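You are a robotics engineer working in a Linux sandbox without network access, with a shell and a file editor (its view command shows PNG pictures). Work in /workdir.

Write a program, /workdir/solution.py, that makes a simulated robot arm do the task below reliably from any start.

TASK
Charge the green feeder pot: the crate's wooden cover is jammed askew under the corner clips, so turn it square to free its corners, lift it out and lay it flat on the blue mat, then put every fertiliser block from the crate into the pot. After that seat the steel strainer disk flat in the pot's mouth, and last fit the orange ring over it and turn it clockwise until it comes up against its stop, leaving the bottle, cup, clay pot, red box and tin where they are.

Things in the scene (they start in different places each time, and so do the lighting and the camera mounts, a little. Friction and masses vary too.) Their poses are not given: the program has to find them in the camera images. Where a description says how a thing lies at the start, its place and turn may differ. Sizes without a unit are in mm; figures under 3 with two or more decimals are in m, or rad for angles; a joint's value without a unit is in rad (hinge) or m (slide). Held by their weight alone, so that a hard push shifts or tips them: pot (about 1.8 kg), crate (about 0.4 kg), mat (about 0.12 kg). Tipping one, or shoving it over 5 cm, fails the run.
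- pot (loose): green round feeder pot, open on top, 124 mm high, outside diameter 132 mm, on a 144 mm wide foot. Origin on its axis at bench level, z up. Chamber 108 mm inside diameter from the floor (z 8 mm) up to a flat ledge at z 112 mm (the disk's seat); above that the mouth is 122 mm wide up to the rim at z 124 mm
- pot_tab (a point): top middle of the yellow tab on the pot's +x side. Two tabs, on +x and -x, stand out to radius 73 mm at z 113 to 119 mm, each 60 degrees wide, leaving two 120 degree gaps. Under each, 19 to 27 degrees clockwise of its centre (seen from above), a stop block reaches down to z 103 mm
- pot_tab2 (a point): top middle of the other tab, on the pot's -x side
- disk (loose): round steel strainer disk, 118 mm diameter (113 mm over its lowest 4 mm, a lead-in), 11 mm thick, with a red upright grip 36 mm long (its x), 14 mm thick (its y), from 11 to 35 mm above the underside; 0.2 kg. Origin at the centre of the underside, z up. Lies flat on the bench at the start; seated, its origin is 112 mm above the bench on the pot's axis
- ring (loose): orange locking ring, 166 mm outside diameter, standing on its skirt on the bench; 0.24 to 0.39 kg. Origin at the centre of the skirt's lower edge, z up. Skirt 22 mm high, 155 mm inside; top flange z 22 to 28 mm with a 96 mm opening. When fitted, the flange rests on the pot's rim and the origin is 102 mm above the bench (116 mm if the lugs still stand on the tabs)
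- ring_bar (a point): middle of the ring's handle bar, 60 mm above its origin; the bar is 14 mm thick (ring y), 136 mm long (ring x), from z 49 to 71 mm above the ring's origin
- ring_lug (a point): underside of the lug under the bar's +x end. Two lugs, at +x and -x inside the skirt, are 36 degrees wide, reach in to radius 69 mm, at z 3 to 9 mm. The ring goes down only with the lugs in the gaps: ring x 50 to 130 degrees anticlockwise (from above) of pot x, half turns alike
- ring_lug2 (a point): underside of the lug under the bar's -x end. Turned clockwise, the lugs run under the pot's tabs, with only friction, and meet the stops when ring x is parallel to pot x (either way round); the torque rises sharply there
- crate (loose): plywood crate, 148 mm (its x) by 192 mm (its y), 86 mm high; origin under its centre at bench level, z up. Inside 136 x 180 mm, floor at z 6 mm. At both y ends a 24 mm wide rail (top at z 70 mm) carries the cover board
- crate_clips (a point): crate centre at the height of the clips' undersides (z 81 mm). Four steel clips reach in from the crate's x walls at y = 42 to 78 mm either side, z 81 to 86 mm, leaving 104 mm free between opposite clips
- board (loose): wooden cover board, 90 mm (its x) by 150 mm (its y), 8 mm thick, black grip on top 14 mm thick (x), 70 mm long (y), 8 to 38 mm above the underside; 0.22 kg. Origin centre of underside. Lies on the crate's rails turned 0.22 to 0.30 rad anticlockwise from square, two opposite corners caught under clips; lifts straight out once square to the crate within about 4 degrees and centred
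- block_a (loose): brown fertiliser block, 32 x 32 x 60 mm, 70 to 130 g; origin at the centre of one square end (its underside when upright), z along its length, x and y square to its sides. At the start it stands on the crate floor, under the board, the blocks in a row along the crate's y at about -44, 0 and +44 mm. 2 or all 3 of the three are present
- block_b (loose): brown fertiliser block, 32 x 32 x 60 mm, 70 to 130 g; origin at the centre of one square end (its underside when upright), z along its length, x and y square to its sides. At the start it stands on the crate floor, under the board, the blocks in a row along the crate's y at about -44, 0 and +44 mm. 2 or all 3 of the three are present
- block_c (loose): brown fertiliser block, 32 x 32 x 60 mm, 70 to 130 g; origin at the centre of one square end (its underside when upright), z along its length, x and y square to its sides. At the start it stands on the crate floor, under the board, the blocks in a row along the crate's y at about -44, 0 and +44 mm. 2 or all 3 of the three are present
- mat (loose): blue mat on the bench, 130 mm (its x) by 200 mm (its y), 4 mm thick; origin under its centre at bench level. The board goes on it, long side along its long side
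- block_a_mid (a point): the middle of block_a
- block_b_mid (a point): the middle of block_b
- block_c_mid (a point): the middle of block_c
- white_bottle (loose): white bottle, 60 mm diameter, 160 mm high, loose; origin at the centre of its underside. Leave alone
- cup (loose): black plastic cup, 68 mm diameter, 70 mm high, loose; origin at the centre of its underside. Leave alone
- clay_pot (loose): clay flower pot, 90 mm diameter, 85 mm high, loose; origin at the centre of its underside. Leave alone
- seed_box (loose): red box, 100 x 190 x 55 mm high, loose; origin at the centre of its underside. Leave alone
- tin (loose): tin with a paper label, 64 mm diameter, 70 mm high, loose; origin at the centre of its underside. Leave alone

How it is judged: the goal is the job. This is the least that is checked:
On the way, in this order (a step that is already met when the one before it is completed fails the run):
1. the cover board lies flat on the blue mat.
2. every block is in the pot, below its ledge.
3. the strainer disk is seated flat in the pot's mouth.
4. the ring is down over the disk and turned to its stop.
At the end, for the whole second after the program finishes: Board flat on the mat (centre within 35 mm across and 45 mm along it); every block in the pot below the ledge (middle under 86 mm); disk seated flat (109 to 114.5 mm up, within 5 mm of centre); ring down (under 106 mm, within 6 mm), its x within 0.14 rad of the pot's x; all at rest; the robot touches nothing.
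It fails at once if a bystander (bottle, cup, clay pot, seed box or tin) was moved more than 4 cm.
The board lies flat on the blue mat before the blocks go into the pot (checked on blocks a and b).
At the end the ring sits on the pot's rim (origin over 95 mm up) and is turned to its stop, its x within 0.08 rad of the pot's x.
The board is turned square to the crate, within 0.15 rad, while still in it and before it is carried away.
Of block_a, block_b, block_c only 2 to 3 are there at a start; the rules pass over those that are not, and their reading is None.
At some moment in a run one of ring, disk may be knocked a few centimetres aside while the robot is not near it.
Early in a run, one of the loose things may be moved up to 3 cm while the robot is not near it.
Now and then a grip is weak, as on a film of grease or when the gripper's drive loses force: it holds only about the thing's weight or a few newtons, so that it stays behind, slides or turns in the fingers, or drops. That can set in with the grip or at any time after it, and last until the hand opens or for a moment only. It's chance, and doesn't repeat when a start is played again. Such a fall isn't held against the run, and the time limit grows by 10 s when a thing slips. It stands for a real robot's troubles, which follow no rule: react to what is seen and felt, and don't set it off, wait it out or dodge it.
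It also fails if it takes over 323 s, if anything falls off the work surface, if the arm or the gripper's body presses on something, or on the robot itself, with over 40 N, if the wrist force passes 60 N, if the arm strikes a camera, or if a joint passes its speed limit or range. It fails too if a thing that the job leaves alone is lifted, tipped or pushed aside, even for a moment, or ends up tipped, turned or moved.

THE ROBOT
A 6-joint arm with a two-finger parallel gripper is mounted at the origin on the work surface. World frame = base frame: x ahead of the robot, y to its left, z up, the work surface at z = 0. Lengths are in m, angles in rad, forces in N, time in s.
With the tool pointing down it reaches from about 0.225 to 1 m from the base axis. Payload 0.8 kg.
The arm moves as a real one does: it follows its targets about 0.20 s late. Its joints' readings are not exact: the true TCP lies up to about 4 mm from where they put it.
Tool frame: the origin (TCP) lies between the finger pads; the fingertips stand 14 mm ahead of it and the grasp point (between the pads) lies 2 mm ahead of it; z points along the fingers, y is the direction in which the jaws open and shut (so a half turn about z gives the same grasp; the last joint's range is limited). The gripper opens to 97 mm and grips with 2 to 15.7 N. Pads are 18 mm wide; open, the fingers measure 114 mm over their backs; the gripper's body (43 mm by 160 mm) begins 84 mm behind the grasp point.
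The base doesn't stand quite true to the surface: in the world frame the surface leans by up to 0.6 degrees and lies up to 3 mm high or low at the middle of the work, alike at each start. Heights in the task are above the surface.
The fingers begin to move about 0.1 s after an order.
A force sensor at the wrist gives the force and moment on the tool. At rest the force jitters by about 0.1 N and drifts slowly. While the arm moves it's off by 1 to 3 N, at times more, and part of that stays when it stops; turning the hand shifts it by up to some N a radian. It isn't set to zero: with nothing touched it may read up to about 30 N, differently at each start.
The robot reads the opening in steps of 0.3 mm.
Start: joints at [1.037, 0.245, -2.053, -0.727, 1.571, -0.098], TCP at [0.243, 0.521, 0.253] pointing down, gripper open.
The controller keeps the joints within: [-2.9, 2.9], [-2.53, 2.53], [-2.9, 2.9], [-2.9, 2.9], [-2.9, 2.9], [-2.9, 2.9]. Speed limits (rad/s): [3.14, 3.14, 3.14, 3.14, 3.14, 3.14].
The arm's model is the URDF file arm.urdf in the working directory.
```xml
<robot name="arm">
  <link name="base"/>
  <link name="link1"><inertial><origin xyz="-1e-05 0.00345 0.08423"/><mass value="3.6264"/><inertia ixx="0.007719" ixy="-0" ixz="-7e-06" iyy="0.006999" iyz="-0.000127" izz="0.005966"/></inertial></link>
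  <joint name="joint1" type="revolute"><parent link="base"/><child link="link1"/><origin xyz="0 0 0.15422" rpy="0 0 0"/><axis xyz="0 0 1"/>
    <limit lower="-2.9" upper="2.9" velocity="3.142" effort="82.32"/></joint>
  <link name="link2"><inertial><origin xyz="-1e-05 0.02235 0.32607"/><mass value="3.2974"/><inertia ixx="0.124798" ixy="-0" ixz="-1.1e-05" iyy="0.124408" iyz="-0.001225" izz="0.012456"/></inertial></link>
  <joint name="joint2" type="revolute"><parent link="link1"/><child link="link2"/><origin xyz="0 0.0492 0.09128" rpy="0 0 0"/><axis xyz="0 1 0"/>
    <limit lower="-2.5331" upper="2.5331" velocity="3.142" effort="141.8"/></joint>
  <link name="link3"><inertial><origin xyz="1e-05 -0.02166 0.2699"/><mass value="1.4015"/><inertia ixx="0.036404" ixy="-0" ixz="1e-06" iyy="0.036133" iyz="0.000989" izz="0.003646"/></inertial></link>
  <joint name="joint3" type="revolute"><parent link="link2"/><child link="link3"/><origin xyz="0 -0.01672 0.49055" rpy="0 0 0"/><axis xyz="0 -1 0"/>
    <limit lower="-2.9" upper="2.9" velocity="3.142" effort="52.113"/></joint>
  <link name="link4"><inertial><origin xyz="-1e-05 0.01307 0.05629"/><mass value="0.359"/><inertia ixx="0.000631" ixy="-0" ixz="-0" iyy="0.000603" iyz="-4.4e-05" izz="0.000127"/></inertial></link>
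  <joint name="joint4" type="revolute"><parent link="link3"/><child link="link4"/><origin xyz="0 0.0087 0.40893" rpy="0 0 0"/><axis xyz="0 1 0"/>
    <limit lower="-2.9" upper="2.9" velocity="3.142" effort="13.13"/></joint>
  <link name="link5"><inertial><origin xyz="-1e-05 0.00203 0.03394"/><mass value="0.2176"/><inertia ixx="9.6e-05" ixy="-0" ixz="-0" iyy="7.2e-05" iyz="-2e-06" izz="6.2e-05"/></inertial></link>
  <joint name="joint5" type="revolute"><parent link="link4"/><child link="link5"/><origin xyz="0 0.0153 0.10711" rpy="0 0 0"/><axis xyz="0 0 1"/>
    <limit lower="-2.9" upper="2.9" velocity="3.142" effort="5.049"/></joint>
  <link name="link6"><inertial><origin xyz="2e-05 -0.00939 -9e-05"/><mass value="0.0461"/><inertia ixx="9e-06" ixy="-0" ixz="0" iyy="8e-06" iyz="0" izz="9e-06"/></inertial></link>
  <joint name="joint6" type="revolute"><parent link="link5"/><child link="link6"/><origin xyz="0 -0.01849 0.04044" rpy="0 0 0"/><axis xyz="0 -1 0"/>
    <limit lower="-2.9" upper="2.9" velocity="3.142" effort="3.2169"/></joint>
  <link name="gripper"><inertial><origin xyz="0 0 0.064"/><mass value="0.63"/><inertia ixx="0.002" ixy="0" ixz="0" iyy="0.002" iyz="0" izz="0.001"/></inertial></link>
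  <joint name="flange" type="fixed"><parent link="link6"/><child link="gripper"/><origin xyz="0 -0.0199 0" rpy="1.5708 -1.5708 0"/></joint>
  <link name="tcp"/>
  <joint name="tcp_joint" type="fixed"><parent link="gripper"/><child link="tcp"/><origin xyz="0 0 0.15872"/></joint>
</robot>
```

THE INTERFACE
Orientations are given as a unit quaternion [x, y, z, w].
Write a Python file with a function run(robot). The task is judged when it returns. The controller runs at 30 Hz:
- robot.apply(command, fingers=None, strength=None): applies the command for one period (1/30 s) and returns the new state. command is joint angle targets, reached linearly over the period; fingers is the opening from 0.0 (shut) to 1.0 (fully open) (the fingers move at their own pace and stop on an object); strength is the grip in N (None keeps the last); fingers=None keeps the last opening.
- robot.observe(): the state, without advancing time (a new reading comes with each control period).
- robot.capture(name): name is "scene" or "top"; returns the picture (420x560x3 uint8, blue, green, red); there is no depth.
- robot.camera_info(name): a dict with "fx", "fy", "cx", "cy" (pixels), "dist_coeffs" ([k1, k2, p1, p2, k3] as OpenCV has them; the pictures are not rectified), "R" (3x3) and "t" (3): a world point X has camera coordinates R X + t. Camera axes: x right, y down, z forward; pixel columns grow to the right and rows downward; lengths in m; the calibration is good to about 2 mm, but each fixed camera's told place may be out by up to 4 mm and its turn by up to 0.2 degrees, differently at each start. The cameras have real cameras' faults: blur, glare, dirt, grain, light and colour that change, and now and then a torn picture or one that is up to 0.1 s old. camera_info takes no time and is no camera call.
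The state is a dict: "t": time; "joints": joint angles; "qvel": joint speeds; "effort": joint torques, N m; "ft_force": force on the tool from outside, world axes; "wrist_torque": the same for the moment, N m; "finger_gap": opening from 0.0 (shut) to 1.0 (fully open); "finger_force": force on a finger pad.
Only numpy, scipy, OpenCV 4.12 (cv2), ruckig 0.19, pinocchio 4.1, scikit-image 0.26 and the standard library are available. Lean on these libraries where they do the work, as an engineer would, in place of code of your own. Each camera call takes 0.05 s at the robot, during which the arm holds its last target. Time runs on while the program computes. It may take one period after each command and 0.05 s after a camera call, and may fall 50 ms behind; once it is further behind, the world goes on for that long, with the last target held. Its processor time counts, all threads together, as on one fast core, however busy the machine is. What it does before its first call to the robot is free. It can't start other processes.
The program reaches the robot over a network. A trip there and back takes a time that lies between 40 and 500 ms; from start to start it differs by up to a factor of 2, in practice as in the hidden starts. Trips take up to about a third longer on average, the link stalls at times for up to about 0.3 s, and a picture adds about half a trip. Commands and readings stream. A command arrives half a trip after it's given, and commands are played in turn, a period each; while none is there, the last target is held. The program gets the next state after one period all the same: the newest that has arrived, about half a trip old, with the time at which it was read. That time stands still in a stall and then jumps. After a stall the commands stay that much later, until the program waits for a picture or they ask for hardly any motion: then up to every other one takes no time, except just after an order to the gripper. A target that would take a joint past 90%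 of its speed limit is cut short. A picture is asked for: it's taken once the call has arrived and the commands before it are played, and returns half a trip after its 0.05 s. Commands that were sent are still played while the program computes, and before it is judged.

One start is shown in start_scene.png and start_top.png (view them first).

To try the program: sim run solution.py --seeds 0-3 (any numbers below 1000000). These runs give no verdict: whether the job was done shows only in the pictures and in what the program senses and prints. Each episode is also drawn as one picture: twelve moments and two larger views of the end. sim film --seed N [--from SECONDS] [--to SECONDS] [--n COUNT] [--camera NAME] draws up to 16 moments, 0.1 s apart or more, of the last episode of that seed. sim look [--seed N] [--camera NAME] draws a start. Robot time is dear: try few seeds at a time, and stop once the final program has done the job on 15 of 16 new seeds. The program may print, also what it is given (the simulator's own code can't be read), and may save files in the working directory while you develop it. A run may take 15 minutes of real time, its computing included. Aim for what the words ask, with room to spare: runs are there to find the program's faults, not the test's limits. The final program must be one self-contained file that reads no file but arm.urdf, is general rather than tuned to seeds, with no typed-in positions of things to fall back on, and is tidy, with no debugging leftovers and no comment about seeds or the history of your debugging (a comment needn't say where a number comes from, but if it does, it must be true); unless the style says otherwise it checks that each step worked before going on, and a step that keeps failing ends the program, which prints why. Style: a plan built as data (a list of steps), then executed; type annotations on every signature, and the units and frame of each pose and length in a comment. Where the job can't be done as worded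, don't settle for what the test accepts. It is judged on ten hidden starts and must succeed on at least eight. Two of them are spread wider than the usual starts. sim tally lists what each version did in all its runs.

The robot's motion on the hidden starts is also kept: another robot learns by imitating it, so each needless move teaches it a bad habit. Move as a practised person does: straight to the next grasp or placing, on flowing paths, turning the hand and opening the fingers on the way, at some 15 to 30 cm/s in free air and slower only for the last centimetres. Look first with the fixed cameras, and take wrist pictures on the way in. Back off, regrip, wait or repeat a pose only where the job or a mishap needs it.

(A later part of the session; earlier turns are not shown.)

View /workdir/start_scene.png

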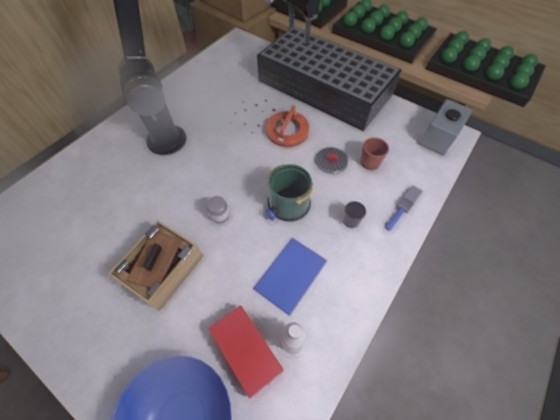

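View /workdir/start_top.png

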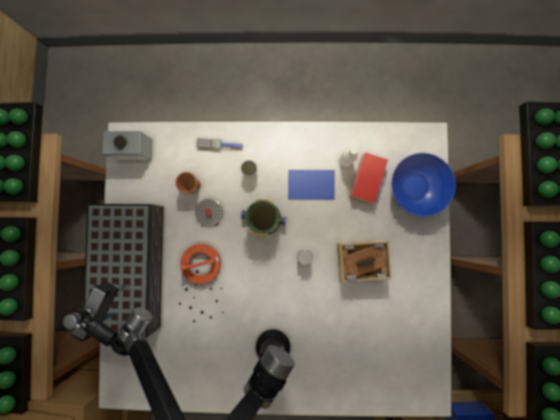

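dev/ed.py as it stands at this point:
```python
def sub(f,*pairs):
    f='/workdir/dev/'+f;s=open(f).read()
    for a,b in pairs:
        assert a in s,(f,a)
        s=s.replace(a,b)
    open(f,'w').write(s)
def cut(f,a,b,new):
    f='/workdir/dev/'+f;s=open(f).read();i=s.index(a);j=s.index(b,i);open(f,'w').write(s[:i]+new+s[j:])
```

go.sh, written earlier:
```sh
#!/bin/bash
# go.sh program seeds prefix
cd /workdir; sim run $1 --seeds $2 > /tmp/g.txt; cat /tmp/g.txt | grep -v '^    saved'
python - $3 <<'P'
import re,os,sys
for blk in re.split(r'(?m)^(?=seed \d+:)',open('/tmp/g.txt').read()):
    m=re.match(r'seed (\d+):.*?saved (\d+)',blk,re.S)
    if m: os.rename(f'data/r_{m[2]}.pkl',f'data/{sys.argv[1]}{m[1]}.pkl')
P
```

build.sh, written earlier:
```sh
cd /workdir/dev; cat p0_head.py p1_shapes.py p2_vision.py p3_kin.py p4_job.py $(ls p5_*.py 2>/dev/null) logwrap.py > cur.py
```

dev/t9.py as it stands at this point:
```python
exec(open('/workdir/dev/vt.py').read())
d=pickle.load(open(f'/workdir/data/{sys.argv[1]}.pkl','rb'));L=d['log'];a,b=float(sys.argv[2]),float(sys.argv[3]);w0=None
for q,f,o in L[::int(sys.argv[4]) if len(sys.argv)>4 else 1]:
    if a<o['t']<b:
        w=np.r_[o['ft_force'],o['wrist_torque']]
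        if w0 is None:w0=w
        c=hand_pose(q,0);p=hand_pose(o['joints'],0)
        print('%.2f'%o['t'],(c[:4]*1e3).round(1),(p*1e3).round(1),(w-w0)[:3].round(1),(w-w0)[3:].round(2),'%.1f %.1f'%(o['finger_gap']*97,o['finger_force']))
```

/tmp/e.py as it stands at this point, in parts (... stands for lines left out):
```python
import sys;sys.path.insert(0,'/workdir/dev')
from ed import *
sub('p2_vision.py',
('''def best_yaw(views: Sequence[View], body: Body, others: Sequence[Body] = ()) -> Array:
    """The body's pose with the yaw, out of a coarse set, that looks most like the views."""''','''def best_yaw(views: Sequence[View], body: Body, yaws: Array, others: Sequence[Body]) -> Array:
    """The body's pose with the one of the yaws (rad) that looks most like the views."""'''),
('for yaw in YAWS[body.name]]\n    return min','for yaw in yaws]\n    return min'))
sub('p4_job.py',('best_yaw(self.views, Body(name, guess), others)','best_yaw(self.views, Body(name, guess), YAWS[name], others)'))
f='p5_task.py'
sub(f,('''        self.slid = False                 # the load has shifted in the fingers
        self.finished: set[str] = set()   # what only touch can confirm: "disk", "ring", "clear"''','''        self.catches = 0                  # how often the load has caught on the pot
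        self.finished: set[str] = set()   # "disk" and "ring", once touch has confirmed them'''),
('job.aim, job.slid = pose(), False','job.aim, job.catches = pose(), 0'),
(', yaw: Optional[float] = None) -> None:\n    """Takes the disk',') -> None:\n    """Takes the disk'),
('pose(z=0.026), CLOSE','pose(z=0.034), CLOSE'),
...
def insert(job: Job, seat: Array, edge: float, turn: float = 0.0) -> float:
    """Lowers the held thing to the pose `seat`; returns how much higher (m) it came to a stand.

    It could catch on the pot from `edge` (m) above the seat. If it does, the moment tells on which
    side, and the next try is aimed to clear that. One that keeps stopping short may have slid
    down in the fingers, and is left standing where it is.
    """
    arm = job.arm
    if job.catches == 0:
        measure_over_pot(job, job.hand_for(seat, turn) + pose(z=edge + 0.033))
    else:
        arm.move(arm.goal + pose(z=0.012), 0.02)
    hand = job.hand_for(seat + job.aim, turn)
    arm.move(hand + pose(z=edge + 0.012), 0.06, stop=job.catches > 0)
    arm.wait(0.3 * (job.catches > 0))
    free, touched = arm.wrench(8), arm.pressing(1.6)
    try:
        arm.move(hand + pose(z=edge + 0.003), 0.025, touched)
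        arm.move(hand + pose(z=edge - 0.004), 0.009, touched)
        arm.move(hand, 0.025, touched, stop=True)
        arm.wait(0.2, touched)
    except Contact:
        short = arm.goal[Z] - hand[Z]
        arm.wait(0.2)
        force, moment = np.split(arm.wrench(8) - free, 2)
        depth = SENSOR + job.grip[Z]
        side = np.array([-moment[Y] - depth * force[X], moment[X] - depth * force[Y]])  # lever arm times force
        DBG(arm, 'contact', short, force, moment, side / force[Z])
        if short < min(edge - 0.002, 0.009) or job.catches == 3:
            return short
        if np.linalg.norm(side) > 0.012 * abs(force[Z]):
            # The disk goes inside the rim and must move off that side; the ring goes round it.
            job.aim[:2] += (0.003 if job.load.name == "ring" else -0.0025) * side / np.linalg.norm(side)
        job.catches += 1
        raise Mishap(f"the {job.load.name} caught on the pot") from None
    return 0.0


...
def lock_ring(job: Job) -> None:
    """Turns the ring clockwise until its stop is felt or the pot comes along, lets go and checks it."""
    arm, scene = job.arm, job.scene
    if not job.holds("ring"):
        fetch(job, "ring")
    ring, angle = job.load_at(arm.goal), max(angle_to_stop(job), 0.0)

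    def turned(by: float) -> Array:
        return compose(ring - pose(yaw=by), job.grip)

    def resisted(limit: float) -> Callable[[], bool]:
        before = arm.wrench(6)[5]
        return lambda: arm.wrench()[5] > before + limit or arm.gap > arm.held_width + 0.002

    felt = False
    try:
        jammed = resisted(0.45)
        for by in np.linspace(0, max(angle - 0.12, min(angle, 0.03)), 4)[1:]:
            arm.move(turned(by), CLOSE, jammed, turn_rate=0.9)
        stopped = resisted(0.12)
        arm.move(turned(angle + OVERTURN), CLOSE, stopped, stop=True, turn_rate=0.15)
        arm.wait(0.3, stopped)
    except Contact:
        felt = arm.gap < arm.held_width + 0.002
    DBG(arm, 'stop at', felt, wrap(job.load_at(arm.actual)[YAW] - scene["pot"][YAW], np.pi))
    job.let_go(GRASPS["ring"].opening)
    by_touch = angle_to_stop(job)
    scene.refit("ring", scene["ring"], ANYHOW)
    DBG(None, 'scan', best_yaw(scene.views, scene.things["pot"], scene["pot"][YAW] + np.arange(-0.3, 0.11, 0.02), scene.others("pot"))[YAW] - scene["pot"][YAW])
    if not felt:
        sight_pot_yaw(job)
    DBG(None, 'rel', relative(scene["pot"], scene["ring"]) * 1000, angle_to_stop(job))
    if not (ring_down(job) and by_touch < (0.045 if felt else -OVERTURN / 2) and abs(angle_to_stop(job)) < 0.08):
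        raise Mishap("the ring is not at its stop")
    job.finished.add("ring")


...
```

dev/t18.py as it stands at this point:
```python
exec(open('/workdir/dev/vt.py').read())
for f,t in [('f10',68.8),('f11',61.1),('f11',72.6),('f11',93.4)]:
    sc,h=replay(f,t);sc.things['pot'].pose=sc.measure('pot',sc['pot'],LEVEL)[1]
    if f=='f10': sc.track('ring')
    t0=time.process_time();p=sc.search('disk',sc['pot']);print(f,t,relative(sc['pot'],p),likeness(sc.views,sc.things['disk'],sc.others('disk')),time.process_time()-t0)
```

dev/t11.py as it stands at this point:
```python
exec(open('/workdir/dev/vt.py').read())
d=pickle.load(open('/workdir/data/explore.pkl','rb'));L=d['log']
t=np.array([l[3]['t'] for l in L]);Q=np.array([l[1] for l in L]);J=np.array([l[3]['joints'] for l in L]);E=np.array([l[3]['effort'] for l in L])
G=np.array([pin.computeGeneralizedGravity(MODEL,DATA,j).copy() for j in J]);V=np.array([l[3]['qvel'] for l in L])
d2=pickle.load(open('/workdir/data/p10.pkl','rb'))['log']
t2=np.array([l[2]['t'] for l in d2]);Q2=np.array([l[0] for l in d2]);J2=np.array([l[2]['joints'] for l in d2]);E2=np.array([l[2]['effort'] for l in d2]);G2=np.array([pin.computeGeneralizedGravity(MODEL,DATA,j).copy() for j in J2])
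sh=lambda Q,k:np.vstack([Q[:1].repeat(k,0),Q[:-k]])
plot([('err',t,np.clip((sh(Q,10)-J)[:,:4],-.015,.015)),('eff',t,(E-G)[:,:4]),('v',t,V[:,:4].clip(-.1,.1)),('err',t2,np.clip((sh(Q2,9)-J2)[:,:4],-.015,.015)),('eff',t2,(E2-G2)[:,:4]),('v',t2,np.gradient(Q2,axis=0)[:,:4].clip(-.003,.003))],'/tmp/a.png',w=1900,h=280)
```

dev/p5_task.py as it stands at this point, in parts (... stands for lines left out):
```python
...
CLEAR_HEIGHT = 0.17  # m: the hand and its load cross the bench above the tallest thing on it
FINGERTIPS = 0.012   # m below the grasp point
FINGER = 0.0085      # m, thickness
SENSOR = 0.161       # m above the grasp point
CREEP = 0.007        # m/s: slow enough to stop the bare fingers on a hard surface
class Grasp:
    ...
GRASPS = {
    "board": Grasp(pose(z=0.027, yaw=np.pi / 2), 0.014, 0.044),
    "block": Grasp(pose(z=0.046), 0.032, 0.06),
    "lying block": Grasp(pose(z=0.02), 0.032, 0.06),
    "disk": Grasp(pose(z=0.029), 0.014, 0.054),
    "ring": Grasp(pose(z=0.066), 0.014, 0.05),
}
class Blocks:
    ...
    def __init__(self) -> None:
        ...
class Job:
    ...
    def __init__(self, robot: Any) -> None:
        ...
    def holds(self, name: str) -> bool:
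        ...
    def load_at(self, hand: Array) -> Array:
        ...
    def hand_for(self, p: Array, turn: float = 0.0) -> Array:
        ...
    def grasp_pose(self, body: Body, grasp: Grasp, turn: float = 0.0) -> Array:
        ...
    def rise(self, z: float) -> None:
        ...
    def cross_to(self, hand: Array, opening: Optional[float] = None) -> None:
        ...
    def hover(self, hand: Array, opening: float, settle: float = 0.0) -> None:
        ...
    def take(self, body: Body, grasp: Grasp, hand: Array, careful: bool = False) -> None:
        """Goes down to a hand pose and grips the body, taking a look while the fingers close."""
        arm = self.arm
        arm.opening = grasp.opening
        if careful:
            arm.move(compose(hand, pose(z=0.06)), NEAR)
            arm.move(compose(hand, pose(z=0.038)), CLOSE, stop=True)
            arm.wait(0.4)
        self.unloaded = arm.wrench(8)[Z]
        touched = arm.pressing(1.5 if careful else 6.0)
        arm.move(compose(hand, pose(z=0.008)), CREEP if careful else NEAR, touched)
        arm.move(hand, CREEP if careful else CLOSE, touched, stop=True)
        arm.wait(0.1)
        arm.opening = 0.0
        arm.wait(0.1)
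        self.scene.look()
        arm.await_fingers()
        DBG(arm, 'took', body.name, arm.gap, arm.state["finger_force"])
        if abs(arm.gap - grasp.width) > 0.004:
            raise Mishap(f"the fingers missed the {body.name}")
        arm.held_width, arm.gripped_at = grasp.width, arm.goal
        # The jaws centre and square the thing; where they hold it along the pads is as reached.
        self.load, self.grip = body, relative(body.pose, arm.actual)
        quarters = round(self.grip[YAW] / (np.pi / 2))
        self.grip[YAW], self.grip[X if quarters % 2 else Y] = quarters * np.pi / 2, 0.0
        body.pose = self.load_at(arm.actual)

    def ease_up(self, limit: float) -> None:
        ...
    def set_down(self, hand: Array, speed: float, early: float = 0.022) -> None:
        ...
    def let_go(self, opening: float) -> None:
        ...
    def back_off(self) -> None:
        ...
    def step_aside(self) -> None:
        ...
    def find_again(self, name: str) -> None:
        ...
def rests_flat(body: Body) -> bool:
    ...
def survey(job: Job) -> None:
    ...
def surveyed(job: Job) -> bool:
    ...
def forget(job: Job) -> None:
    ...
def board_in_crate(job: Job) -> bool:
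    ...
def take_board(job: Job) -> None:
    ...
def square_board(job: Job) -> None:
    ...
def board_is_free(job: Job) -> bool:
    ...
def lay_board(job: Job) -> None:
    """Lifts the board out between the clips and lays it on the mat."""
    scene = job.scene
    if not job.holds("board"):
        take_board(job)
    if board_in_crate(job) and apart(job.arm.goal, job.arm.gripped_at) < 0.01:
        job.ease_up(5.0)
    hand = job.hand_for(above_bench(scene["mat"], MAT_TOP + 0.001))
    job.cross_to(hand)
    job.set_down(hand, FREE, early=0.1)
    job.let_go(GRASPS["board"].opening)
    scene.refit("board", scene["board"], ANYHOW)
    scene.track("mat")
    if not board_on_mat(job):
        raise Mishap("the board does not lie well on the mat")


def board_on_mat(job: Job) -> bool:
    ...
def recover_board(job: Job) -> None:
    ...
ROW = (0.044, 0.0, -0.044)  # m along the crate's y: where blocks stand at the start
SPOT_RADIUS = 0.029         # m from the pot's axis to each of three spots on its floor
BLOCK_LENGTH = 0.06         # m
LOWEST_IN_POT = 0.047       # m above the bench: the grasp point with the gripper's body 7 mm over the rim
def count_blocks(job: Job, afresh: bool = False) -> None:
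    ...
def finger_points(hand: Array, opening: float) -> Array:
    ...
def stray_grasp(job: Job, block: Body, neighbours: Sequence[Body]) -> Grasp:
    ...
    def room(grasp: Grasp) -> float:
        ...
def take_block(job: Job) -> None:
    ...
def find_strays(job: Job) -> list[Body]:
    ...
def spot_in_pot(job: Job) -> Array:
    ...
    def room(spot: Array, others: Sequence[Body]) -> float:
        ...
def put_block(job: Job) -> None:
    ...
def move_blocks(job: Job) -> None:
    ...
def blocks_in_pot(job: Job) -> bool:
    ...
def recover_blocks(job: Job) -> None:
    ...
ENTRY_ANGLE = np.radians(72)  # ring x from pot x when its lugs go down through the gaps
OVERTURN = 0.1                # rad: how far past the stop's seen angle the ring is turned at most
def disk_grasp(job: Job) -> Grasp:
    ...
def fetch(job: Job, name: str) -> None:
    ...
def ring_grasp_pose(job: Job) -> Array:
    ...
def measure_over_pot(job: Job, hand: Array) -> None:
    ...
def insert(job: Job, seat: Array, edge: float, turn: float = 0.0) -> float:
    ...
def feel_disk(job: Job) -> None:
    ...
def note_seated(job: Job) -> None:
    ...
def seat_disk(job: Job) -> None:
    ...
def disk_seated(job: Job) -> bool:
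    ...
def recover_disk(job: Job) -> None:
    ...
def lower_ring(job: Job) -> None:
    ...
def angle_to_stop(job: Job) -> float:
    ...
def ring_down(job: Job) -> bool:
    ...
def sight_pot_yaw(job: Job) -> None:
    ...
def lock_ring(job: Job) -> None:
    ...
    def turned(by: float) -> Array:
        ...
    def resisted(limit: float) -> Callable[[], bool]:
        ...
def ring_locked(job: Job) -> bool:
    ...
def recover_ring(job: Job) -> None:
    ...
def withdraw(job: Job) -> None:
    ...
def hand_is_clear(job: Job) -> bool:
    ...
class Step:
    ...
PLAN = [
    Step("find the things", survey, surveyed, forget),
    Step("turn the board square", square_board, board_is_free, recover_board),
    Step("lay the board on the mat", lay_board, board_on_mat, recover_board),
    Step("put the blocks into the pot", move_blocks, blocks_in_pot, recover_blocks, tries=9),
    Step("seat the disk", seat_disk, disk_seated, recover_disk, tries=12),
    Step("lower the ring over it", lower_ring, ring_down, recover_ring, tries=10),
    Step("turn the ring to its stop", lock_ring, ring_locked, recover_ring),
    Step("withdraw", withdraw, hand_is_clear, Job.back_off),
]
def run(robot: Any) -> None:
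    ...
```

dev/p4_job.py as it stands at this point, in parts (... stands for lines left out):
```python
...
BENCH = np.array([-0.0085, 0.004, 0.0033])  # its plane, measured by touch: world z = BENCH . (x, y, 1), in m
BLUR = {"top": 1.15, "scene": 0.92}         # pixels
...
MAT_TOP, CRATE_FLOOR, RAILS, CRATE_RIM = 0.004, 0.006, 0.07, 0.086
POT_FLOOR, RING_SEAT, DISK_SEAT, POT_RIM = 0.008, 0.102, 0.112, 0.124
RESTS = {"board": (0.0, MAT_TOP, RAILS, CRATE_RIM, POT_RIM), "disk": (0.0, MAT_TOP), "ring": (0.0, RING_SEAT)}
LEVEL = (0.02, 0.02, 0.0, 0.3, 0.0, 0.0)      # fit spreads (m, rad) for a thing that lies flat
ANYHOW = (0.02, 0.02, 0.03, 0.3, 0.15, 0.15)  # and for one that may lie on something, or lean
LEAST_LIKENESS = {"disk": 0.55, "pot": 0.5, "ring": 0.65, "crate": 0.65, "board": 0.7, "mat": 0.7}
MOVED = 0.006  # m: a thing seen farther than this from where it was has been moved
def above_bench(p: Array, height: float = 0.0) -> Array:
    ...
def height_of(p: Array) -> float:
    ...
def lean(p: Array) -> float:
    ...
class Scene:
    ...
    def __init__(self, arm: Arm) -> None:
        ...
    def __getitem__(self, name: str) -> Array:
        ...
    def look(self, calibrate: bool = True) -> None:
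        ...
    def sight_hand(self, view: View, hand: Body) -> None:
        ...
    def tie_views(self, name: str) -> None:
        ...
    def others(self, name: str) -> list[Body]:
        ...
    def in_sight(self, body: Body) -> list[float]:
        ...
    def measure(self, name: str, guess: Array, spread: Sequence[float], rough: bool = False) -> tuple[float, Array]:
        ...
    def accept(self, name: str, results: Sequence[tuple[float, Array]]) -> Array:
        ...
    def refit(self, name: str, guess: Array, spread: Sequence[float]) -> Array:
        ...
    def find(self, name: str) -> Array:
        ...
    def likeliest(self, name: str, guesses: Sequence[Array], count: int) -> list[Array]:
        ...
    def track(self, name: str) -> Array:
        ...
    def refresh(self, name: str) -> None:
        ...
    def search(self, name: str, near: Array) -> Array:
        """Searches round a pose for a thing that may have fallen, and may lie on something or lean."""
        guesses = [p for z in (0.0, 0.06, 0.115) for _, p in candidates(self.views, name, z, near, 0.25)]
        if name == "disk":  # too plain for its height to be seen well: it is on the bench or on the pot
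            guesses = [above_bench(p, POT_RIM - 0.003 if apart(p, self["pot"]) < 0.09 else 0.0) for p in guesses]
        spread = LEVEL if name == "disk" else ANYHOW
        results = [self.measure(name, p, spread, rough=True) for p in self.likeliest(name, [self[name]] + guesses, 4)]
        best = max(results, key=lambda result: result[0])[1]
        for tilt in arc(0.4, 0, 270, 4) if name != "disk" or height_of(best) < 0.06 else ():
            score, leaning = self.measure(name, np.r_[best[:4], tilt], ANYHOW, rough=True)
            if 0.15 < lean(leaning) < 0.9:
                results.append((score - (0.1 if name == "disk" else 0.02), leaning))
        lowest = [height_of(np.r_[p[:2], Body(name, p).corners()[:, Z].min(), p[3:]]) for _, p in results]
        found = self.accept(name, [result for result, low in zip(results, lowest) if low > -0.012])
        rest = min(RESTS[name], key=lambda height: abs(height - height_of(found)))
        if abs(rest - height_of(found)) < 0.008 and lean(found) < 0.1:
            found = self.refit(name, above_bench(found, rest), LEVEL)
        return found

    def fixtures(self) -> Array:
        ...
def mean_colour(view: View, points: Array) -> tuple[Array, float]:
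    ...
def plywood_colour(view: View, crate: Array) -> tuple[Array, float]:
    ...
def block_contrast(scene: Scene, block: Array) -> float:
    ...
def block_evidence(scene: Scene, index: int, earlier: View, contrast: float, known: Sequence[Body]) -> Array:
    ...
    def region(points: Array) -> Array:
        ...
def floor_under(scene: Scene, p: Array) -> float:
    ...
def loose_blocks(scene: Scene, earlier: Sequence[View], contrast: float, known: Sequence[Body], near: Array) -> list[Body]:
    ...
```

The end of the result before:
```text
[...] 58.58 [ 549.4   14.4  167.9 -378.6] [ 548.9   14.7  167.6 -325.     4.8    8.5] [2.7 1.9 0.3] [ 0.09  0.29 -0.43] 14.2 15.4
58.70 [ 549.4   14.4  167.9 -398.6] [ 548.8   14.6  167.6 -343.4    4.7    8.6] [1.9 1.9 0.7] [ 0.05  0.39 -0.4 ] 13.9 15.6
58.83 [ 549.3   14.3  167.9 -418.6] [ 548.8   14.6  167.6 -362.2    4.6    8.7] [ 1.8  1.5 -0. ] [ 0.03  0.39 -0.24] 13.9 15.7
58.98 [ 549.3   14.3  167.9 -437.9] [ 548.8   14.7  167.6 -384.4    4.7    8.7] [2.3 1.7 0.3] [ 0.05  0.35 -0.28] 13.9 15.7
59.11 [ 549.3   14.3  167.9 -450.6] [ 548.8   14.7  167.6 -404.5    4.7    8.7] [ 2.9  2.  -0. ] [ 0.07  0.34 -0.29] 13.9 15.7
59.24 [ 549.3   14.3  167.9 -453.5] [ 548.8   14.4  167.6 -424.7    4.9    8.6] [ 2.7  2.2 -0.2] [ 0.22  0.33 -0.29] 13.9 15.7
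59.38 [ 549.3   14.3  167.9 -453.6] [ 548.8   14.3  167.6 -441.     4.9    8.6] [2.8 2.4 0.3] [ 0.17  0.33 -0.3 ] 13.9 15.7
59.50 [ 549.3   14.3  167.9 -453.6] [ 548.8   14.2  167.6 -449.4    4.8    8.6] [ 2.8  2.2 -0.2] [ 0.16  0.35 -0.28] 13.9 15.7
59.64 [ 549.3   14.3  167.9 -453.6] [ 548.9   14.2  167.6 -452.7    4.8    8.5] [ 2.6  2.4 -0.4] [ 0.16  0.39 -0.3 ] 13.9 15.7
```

```bash
cd /workdir; cat > /tmp/e.py <<'E'
import sys;sys.path.insert(0,'/workdir/dev')
from ed import *
f='p5_task.py'
cut(f,'    def resisted(','    except Contact:\n        felt','''    def resisted() -> bool:
        # The moment's zero drifts as the hand turns, so only a sudden rise counts.
        rise = arm.wrench()[5] - np.mean(list(arm.wrenches)[-10:-5], axis=0)[5]
        to_go = arm.actual[YAW] - turned(angle)[YAW]
        return rise > (0.09 if to_go < 0.03 else 0.3) or arm.gap > arm.held_width + 0.002

    felt = False
    try:
        for by in np.linspace(0, max(angle - 0.1, 0.0), 4)[1:]:
            arm.move(turned(by), CLOSE, resisted, turn_rate=0.9)
        arm.move(turned(angle + OVERTURN), CLOSE, resisted, stop=True, turn_rate=0.15)
        arm.wait(0.3, resisted)
''')
sub(f,('''    scene.refit("ring", scene["ring"], ANYHOW)
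    DBG(None, 'scan\'''','''    scene.refit("ring", scene["ring"], ANYHOW)
    if ring_down(job):
        job.load.pose = above_bench(scene["ring"], RING_SEAT)
    DBG(None, 'scan\''''))
E
python /tmp/e.py; python dev/t9.py f10 7.5 17 8
```

View /workdir/pics/film_69_10.png

```text
7.56 [ 530.8 -319.1   94.5 1897. ] [ 530.9 -319.2   94.8 1972.7    3.4    8.2] [0. 0. 0.] [0. 0. 0.] 13.9 15.7
7.82 [ 530.8 -319.1   94.5 1744.9] [ 530.9 -319.2   94.8 1920.     3.4    8.2] [0.1 0.2 0. ] [-0.01  0.03  0.  ] 13.9 15.7
8.08 [ 530.8 -319.1   94.7 1730.3] [ 530.9 -319.3   94.8 1782.8    3.4    8.2] [-0.2  0.6  0.2] [-0.07  0.04 -0.  ] 13.9 15.7
8.34 [ 530.8 -319.1  101.3 1730.3] [ 530.9 -319.3   94.8 1735.1    3.4    8.3] [-0.2  0.7  0.3] [-0.09  0.05  0.01] 13.9 15.7
8.61 [ 530.8 -319.1  112.2 1730.3] [ 529.8 -318.4   94.2 1730.2    7.7   13.9] [0.3 0.2 0.5] [-0.14 -0.19 -0.05] 13.9 15.7
8.87 [ 530.8 -319.1  123.4 1730.3] [ 528.5 -317.5  105.  1730.2    8.2   14.6] [-0.3  0.9 -1.9] [-0.05 -0.05 -0.02] 13.9 15.7
9.16 [ 531.7 -318.3  166.9 1729.7] [ 530.1 -318.5  120.2 1730.2    4.7    9.8] [0.1 0.8 0.2] [-0.09  0.05 -0.04] 3.1 0.0
9.41 [ 543.2 -306.9  197.2 1720.6] [ 530.2 -318.7  149.4 1728.8    6.4   12. ] [-1.1  0.2 -0.5] [-0.07  0.04 -0.03] 0.6 0.0
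9.68 [ 544.  -306.1  197.3 1719.9] [ 538.5 -314.2  193.2 1716.2    1.4    5.3] [-0.1  1.2  0.1] [-0.09  0.04 -0.03] 0.6 0.0
9.96 [ 544.  -306.1  197.7 1719.9] [ 542.9 -307.1  196.1 1718.6    4.5   10. ] [-0.5  0.6 -0.1] [-0.09  0.03 -0.04] 17.9 0.0
10.22 [ 544.  -306.1  201.8 1719.9] [ 543.7 -306.2  197.1 1719.8    4.1    9.5] [-0.4  0.6 -0.3] [-0.09  0.05 -0.03] 29.9 0.0
10.49 [ 544.  -306.1  202.  1719.9] [ 544.  -306.2  201.1 1720.     3.4    8.4] [ 0.   0.6 -0.6] [-0.09  0.06 -0.04] 29.9 0.0
11.27 [ 541.3 -308.5  197.9 1722.4] [ 544.  -306.1  202.  1720.     4.     8.6] [-0.3  0.6 -0.3] [-0.08  0.05 -0.03] 29.9 0.0
11.52 [ 529.9 -319.   153.8 1732.7] [ 544.5 -306.4  202.4 1722.1    2.3    6.1] [-0.4  0.6 -0.9] [-0.08  0.06 -0.04] 43.2 0.0
11.79 [ 529.7 -319.2  144.2 1732.9] [ 537.  -316.2  173.5 1733.4   -2.9   -1.3] [-0.3  1.1 -0.7] [-0.09  0.06 -0.06] 44.1 0.0
12.63 [ 529.7 -319.2  144.  1732.9] [ 529.8 -319.2  144.4 1732.8    4.6    8.3] [-0.1  0.6 -0.3] [-0.08  0.04 -0.03] 44.1 0.0
12.91 [ 530.2 -319.1  125.4 1732.2] [ 529.8 -319.2  144.1 1732.8    4.5    8.2] [0.3 0.4 0. ] [-0.09  0.04 -0.04] 44.1 0.0
13.18 [ 530.8 -319.    98.8 1731.3] [ 529.9 -319.3  131.6 1732.8    4.9    8.7] [-0.5  1.3 -0.6] [-0.08  0.04 -0.04] 44.1 0.0
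13.43 [ 530.8 -319.    94.2 1731.2] [ 530.5 -319.8  114.7 1732.8    4.1    7.7] [-0.3  0.4 -0.1] [-0.08  0.04 -0.03] 44.1 0.0
14.24 [ 530.8 -319.    94.2 1731.2] [ 530.5 -319.8   94.5 1729.7    4.3    8.1] [-0.3  0.2  0.5] [-0.11  0.09 -0.03] 13.9 15.7
14.51 [ 530.8 -319.    94.2 1732.2] [ 530.5 -319.8   94.5 1729.7    4.3    8.1] [-0.4  0.6  0.4] [-0.12  0.09 -0.04] 13.9 15.7
14.77 [ 530.8 -319.    94.6 1732.4] [ 530.5 -319.8   94.5 1729.8    4.2    8.2] [-0.7 -0.1  0.1] [-0.21  0.13 -0.03] 13.9 15.7
15.03 [ 530.8 -319.   102.1 1732.4] [ 530.9 -319.4   94.5 1730.8    3.8    7.8] [-0.5 -0.5  2.7] [-0.24  0.18 -0.02] 13.9 15.7
15.31 [ 530.8 -319.   112.5 1732.4] [ 529.5 -317.8   94.7 1731.4    9.3   15. ] [-0.3  0.4 -0.5] [-0.35 -0.14 -0.02] 13.9 15.7
15.57 [ 530.8 -319.   123.3 1732.4] [ 528.2 -316.7  105.9 1732.6   10.1   15.9] [ 0.1  0.4 -2.7] [-0.08  0.03 -0.05] 13.9 15.7
15.84 [ 531.7 -318.2  166.8 1731.7] [ 529.8 -317.8  119.6 1732.8    6.8   11.3] [ 0.2  0.5 -3.1] [-0.08  0.04 -0.04] 13.9 15.7
16.10 [ 563.7 -286.6  197.2 1706.1] [ 530.4 -318.   150.6 1733.3    7.6   12.5] [ 0.3 -0.7 -2.7] [-0.09  0.07 -0.03] 13.9 15.7
16.37 [ 616.3 -235.   197.3 1664.2] [ 552.9 -298.7  193.3 1714.     2.1    5.6] [-0.6  0.1 -1.5] [-0.11  0.08 -0.04] 13.9 15.7
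16.63 [ 668.8 -183.3  197.2 1622.2] [ 601.5 -251.1  204.4 1676.9   -1.8   -0.7] [-0.8  1.3 -1.8] [-0.09  0.08 -0.03] 13.9 15.7
16.91 [ 700.9 -151.8  168.2 1596.7] [ 655.4 -198.   204.6 1634.6   -0.8   -0.6] [ 0.1  0.6 -1.9] [-0.09  0.06 -0.06] 13.9 15.7
```

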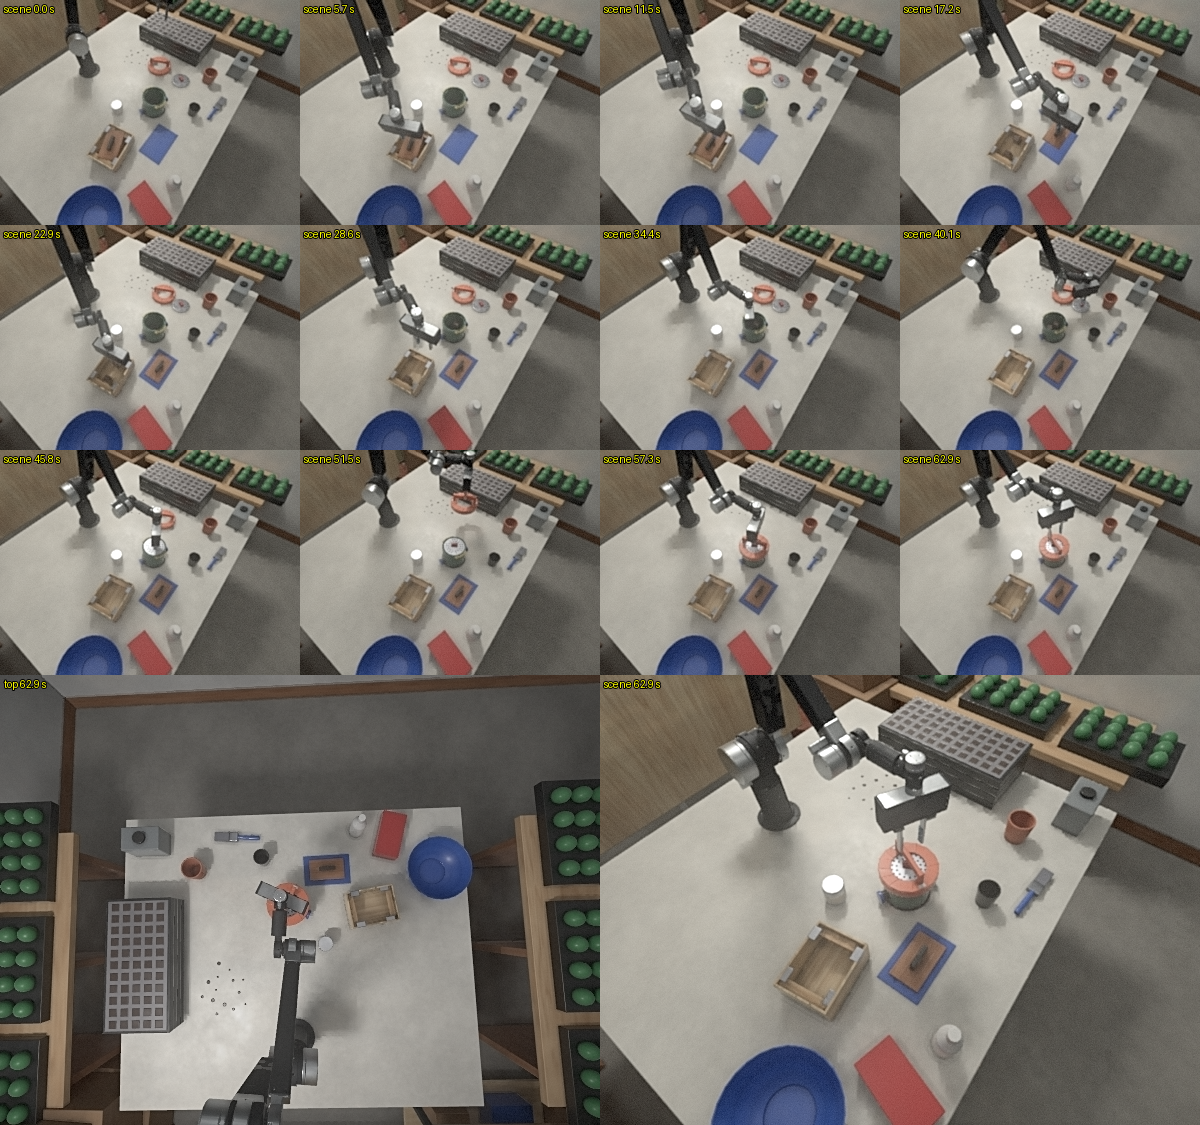

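```bash
cd /workdir; cat > dev/faultwrap.py <<'E'

# ---- development fault injection: (name, nth grasp of it, ticks after the grasp)
_dbg=DBG; _n={}; _due=[None]
def DBG(arm,*a):
    _dbg(arm,*a)
    if a[0]=='took':
        _n[a[1]]=_n.get(a[1],0)+1
        _due[0]=next(([len(LOG.d['log'])+k,a[2]] for n,i,k in FAULTS if n==a[1] and i==_n[n]),None)
_apply=_Log.apply
def _ap(s,q,f=None,st=None):
    if _due[0] and 0<=len(s.d['log'])-_due[0][0]<7:
        if len(s.d['log'])==_due[0][0]: print('   INJECT',s.r.observe()['t'])
        f=(_due[0][1]+.008)/.097
    return _apply(s,q,f,st)
_Log.apply=_ap
E
cat > dev/fault.sh <<'E'
#!/bin/bash
cd /workdir; sh dev/build.sh; (cat dev/cur.py dev/faultwrap.py; echo "FAULTS=$2") > dev/curf.py; dev/go.sh dev/curf.py $1 g | grep -v -E '^ *[0-9.]+ (crate|mat|hand|pot|scan) '
E
chmod +x dev/fault.sh; dev/fault.sh 13 "[('board',1,66),('disk',1,40),('ring',1,45)]"; dev/fault.sh 14 "[('block',1,18),('block',3,38)]"
```

```text
seed 13: ran (241.82 s, 17.32 s of it while the program computed)
  peaks (forces smoothed over 0.04 s; joint_speed as a share of its limit): {'wrist_N': 4.95, 'joint_speed': 0.45}
  printed:
    0.69 board 0.9608 [0.4753, -0.4098, 0.0676, 3.2068, 0.004, 0.0085]
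    0.93 ring 0.9644 [0.6061, 0.2301, -0.0009, 0.3027, 0.004, 0.0085]
    1.05 disk 0.8891 [0.3798, 0.3307, 0.0014, 0.2045, 0.004, 0.0085]
    5.85 board 0.9697 [0.4753, -0.4108, 0.0676, 3.2114, 0.004, 0.0085]
    7.53 took board 0.0139 15.7005
       INJECT 9.7333
    10.8 s, lay the board on the mat: it slipped out of the fingers
    15.95 board 0.9609 [0.4897, -0.3817, 0.0757, 2.8885, 0.1541, -0.1059]
    27.37 took board 0.0139 15.6341
    31.38 board 0.9226 [0.7086, 0.0211, 0.0084, 3.1678, 0.0259, 0.023]
    31.52 hues [0.2775, 0.1994, 0.2776]
    36.17 took block 0.0321 15.7
    41.21 hues [-0.1126, 0.3202, 0.2374]
    45.52 took block 0.0321 15.6995
    50.57 hues [-0.0715, -0.0586, 0.2392]
    54.82 took block 0.0321 15.6998
    59.75 hues [-0.0378, -0.0546, 0.0074]
    59.87 disk 0.6943 [0.375, 0.3311, 0.0014, 0.1685, 0.004, 0.0085]
    62.71 disk 0.9228 [0.3783, 0.3308, 0.0014, 0.2518, 0.004, 0.0085]
    64.31 took disk 0.0139 15.6792
       INJECT 65.825
    66.9 s, seat the disk: it slipped out of the fingers
    72.69 disk 0.8594 [0.4221, 0.2397, 0.0007, 2.1514, 0.004, 0.0085]
    72.69 disk 0.864 [0.4222, 0.2399, 0.0007, 2.1579, 0.004, 0.0085]
    72.83 disk 0.8644 [0.4222, 0.2399, 0.0007, 2.1641, 0.004, 0.0085]
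    75.08 disk 0.8798 [0.4223, 0.2399, 0.0007, 2.1931, 0.004, 0.0085]
    76.70 took disk 0.0139 15.6575
    79.89 lev [3.2266, -2.3089] raw [1.1324, 1.474] [3.0758, 0.8354]
    82.83 rel 0.5976 [-2.76, 2.9724]
    82.96 ring 0.9166 [0.6147, 0.2866, -0.0009, 0.1564, 0.004, 0.0085]
    85.28 ring 0.9246 [0.6161, 0.2872, -0.0008, 0.1413, 0.004, 0.0085]
    86.90 took ring 0.0151 14.2254
       INJECT 88.5583
    89.6 s, lower the ring over it: it slipped out of the fingers
    94.94 ring 0.8892 [0.5922, 0.3074, 0.04, 0.0235, -0.0972, 0.4648]
    105.25 took ring 0.0019 0.0
    105.2 s, lower the ring over it: the fingers missed the ring
    111.47 ring 0.9053 [0.5903, 0.302, 0.0534, 0.1569, -0.0549, 0.5513]
    122.27 took ring 0.0019 0.0
    122.3 s, lower the ring over it: the fingers missed the ring
    128.38 ring 0.8998 [0.5902, 0.3003, 0.0567, 0.1428, -0.0531, 0.5628]
    139.18 took ring 0.0019 0.0
    139.2 s, lower the ring over it: the fingers missed the ring
    145.05 ring 0.9101 [0.5896, 0.3055, 0.0487, 0.126, -0.0334, 0.5541]
    155.93 took ring 0.0015 0.0
    155.9 s, lower the ring over it: the fingers missed the ring
    162.07 ring 0.9026 [0.5897, 0.3017, 0.0545, 0.1622, -0.0516, 0.5656]
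    172.92 took ring 0.0019 0.0
    172.9 s, lower the ring over it: the fingers missed the ring
    178.92 ring 0.9041 [0.5898, 0.3015, 0.0542, 0.1445, -0.0441, 0.5696]
    189.68 took ring 0.0019 0.0
    189.7 s, lower the ring over it: the fingers missed the ring
    195.74 ring 0.9083 [0.5899, 0.3047, 0.0497, 0.1489, -0.0379, 0.553]
    206.70 took ring 0.0009 0.0
    206.7 s, lower the ring over it: the fingers missed the ring
    212.79 ring 0.9081 [0.5898, 0.3038, 0.0507, 0.1478, -0.056, 0.5543]
    223.61 took ring 0.0012 0.0
    223.6 s, lower the ring over it: the fingers missed the ring
    229.49 ring 0.9057 [0.5901, 0.3038, 0.0504, 0.1477, -0.0536, 0.5522]
    240.33 took ring 0.0009 0.0
    240.3 s, lower the ring over it: the fingers missed the ring
    Stopped: could not lower the ring over it: the fingers missed the ring.
seed 13 drawn, picture: /workdir/pics/film_70_13.png
1 run
seed 14: ran (101.63 s, 4.08 s of it while the program computed)
  peaks (forces smoothed over 0.04 s; joint_speed as a share of its limit): {'wrist_N': 27.44, 'joint_speed': 0.36}
  printed:
    0.72 board 0.9683 [0.5219, -0.3204, 0.0676, 0.4156, 0.004, 0.0085]
    0.90 ring 0.9793 [0.4801, 0.3102, 0.0005, 2.3219, 0.004, 0.0085]
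    1.02 disk 0.9511 [0.6576, 0.2915, -0.0012, 2.6311, 0.004, 0.0085]
    5.57 board 0.969 [0.5212, -0.323, 0.0675, 0.4031, 0.004, 0.0085]
    7.17 took board 0.0139 15.6613
    11.94 board 0.9441 [0.6869, -0.0942, 0.002, 0.0945, -0.0599, -0.1467]
    11.9 s, lay the board on the mat: the board does not lie well on the mat
    17.20 board 0.9458 [0.6873, -0.0937, 0.0036, 0.0967, 0.013, -0.2272]
    28.32 took board 0.0176 15.2505
    28.73 contact [-0.0019, -0.0022, 0.0007, 0.0052, 0.0073, -0.2228]
    29.60 board 0.9507 [0.6902, -0.0916, 0.0025, 0.1077, -0.0127, -0.1536]
    29.6 s, lay the board on the mat: the board does not lie well on the mat
    35.09 board 0.9514 [0.6897, -0.0916, 0.0044, 0.1074, 0.0149, -0.2159]
    46.23 took board 0.0173 15.2788
    46.62 contact [-0.0016, 0.0005, 0.0016, 0.0155, 0.0098, -0.2166]
    47.58 board 0.9461 [0.6925, -0.09, 0.002, 0.1135, -0.0516, -0.1624]
    47.6 s, lay the board on the mat: the board does not lie well on the mat
    53.11 board 0.9488 [0.692, -0.0893, 0.0035, 0.1139, 0.0228, -0.231]
    64.25 took board 0.0176 15.2049
    64.64 contact [-0.0021, 0.0031, 0.0006, 0.0234, 0.0179, -0.2314]
    65.57 board 0.9485 [0.695, -0.0874, -0.0025, 0.1204, -0.0807, -0.1692]
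    65.6 s, lay the board on the mat: the board does not lie well on the mat
    70.83 board 0.9481 [0.6943, -0.086, 0.0009, 0.1198, 0.0454, -0.2237]
    82.07 took board 0.0182 15.2594
    82.1 s, lay the board on the mat: the fingers missed the board
    87.63 board 0.9503 [0.6913, -0.0877, 0.0044, 0.1211, 0.022, -0.2332]
    98.78 took board 0.0176 15.2076
    99.20 contact [-0.0048, 0.0054, 0.0015, 0.0368, 0.0173, -0.2322]
    100.12 board 0.9487 [0.6935, -0.0857, 0.0023, 0.1207, -0.0433, -0.1465]
    100.1 s, lay the board on the mat: the board does not lie well on the mat
    Stopped: could not lay the board on the mat: the board does not lie well on the mat.
seed 14 drawn, picture: /workdir/pics/film_71_14.png
1 run
```

```bash
cd /workdir; cat > dev/t27.py <<'E'
exec(open('/workdir/dev/vt.py').read())
sc,h=replay('g14',17.3);sc.things['board'].pose=np.array([0.6873, -0.0937, 0.0036, 0.0967, 0.013, -0.2272]);sc.track('mat')
r=[show(sc.views,sc.things['board'],sc.others('board'),380)]
print(sc['mat'],likeness(sc.views,sc.things['board'],sc.others('board')),[Window(v,sc.things['board'],sc.others('board'),8).misfit(sc['board']) for v in sc.views])
s,p=sc.measure('board',above_bench(sc['board'],.004),LEVEL);print(s,p,[Window(v,sc.things['board'],sc.others('board'),8).misfit(p) for v in sc.views]);r.append(show(sc.views,Body('board',p),sc.others('board'),380))
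sc,h=replay('g13',95);sc.things['ring'].pose=np.array([0.5922, 0.3074, 0.04, 0.0235, -0.0972, 0.4648]);r2=[show(sc.views,sc.things['ring'],sc.others('ring'),380)]
r2.append(show(sc.views,Body('ring',above_bench(sc['ring'],.0)),[],380))
cv2.imwrite('/tmp/a.png',np.vstack([np.hstack(r),np.hstack(r2)]))
E
python dev/t27.py
```

View /tmp/a.png

```text
[ 0.6854 -0.0922 -0.0029  0.0901  0.004   0.0085] 0.9457286191251576 [7.314735452263655, 5.959304511343319]
0.9530964808319369 [ 0.6858 -0.0937  0.0011  0.103   0.004   0.0085] [7.557547598810295, 5.312746973638795]
```

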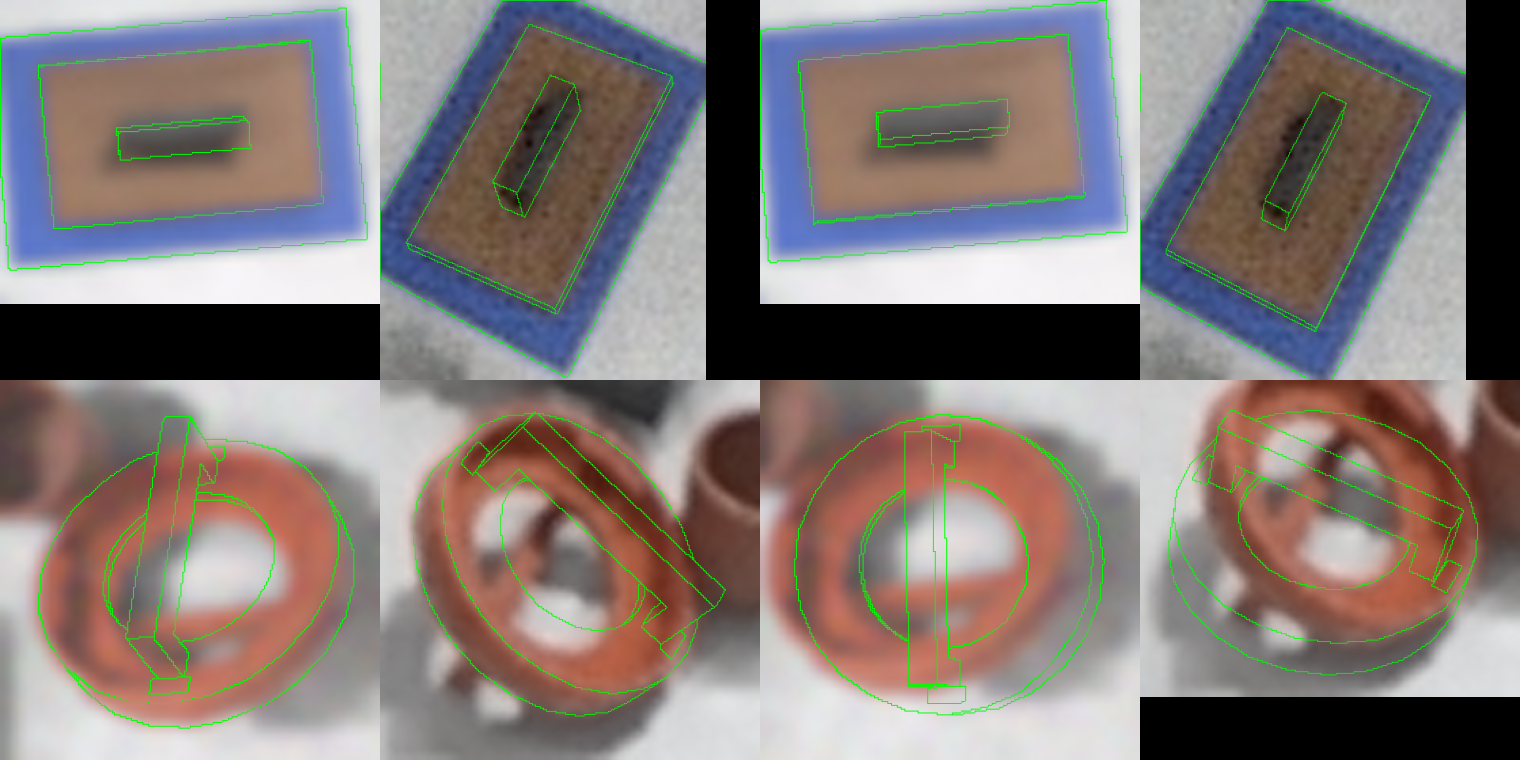

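```bash
cd /workdir; cat > /tmp/e.py <<'E'
import sys;sys.path.insert(0,'/workdir/dev')
from ed import *
f='p5_task.py'
sub(f,('''    scene.refit("board", scene["board"], ANYHOW)
    scene.track("mat")''','''    scene.refit("board", above_bench(scene["board"], MAT_TOP), LEVEL)
    scene.refresh("mat")'''),
('abs(arm.gap - grasp.width) > 0.004','not -0.004 < arm.gap - grasp.width < (0.008 if careful else 0.004)'))
sub('p4_job.py',('''< 0.008 and lean(found) < 0.1:''','''< 0.008 and (lean(found) < 0.1 or rest <= MAT_TOP):'''))
E
python /tmp/e.py; dev/fault.sh 14 "[('block',1,18),('block',3,38)]"
```

```text
seed 14: stopped at 76.40 s: the force at the wrist passed 60 N (76.4 s, 2.12 s of it while the program computed)
  peaks (forces smoothed over 0.04 s; joint_speed as a share of its limit): {'wrist_N': 60.1, 'joint_speed': 0.64}
  printed:
    0.70 board 0.9683 [0.5219, -0.3204, 0.0676, 0.4156, 0.004, 0.0085]
    0.90 ring 0.9793 [0.4801, 0.3102, 0.0005, 2.3219, 0.004, 0.0085]
    1.03 disk 0.9511 [0.6576, 0.2915, -0.0012, 2.6311, 0.004, 0.0085]
    5.56 board 0.9689 [0.5212, -0.3235, 0.0675, 0.4123, 0.004, 0.0085]
    7.16 took board 0.0139 15.6984
    11.88 board 0.9504 [0.6856, -0.0928, 0.0011, 0.0929, 0.004, 0.0085]
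    11.93 hues [0.4657, 0.3906, 0.4387]
    15.61 took block 0.0321 15.6723
       INJECT 16.3833
    17.4 s, put the blocks into the pot: it slipped out of the fingers
    20.18 hues [0.1191, 0.4464, 0.3477]
    24.45 took block 0.0352 14.9056
    29.32 hues [0.0315, -0.0689, 0.4212]
    40.07 took block 0.0321 15.5981
       INJECT 41.45
    42.5 s, put the blocks into the pot: it slipped out of the fingers
    45.38 hues [0.0944, -0.0785, -0.0581]
    48.02 cand block 0.768 [0.5477, -0.1246, -0.0019, 0.2386] 0.8313 99.5481
    48.02 cand block 0.7586 [0.4815, -0.2898, 0.0041, -0.143] 0.4992 0.243
    48.02 cand block 0.6762 [0.5556, -0.1373, -0.002, 0.0369] 0.645 45.028
    48.02 cand block 0.5768 [0.7473, 0.0754, -0.0027, 0.0787] 0.2423 -76.8931
    48.10 cand lying block 0.8575 [0.5447, -0.1257, -0.0018, 1.7443] 0.7561 102.5374
    48.10 cand lying block 0.7259 [0.4771, -0.2881, 0.0041, 0.2228] 0.449 -20.1137
    48.10 cand lying block 0.507 [0.7454, 0.0979, -0.0027, 1.886] 0.2372 -100.8499
    48.16 cand lying block 0.4196 [0.4677, -0.2794, 0.0044, 2.7502] 0.4814 -5.1203
    57.38 took lying block 0.0327 15.2823
    64.41 hues [0.1396, -0.0847, -0.0591]
    67.58 cand block 0.7367 [0.4775, -0.2905, 0.0041, 0.3262] 0.4442 -18.447
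    67.58 cand block 0.5273 [0.7469, 0.0821, -0.0027, 0.0807] 0.2119 -85.4615
    67.58 cand lying block 0.7149 [0.4748, -0.2891, 0.0041, 0.2239] 0.4149 -33.6842
    67.64 cand lying block 0.445 [0.7386, 0.1069, -0.0026, 2.1179] 0.1959 -120.7658
    67.5 s, put the blocks into the pot: cannot find a fallen block
    70.25 hues [0.1562, 0.0084, -0.0307]
    72.62 cand block 0.7914 [0.4793, -0.2885, 0.0041, 0.1442] 0.71 69.8861
    72.62 cand block 0.5957 [0.4801, -0.2884, 0.0039, 0.2472] 0.6962 66.5589
    72.71 cand lying block 0.7801 [0.4754, -0.2862, 0.0041, 0.1025] 0.6586 61.9594
    72.73 cand lying block 0.4321 [0.4623, -0.2817, 0.0044, 2.829] 0.7561 75.0348
seed 14 drawn, picture: /workdir/pics/film_72_14.png
1 run
```

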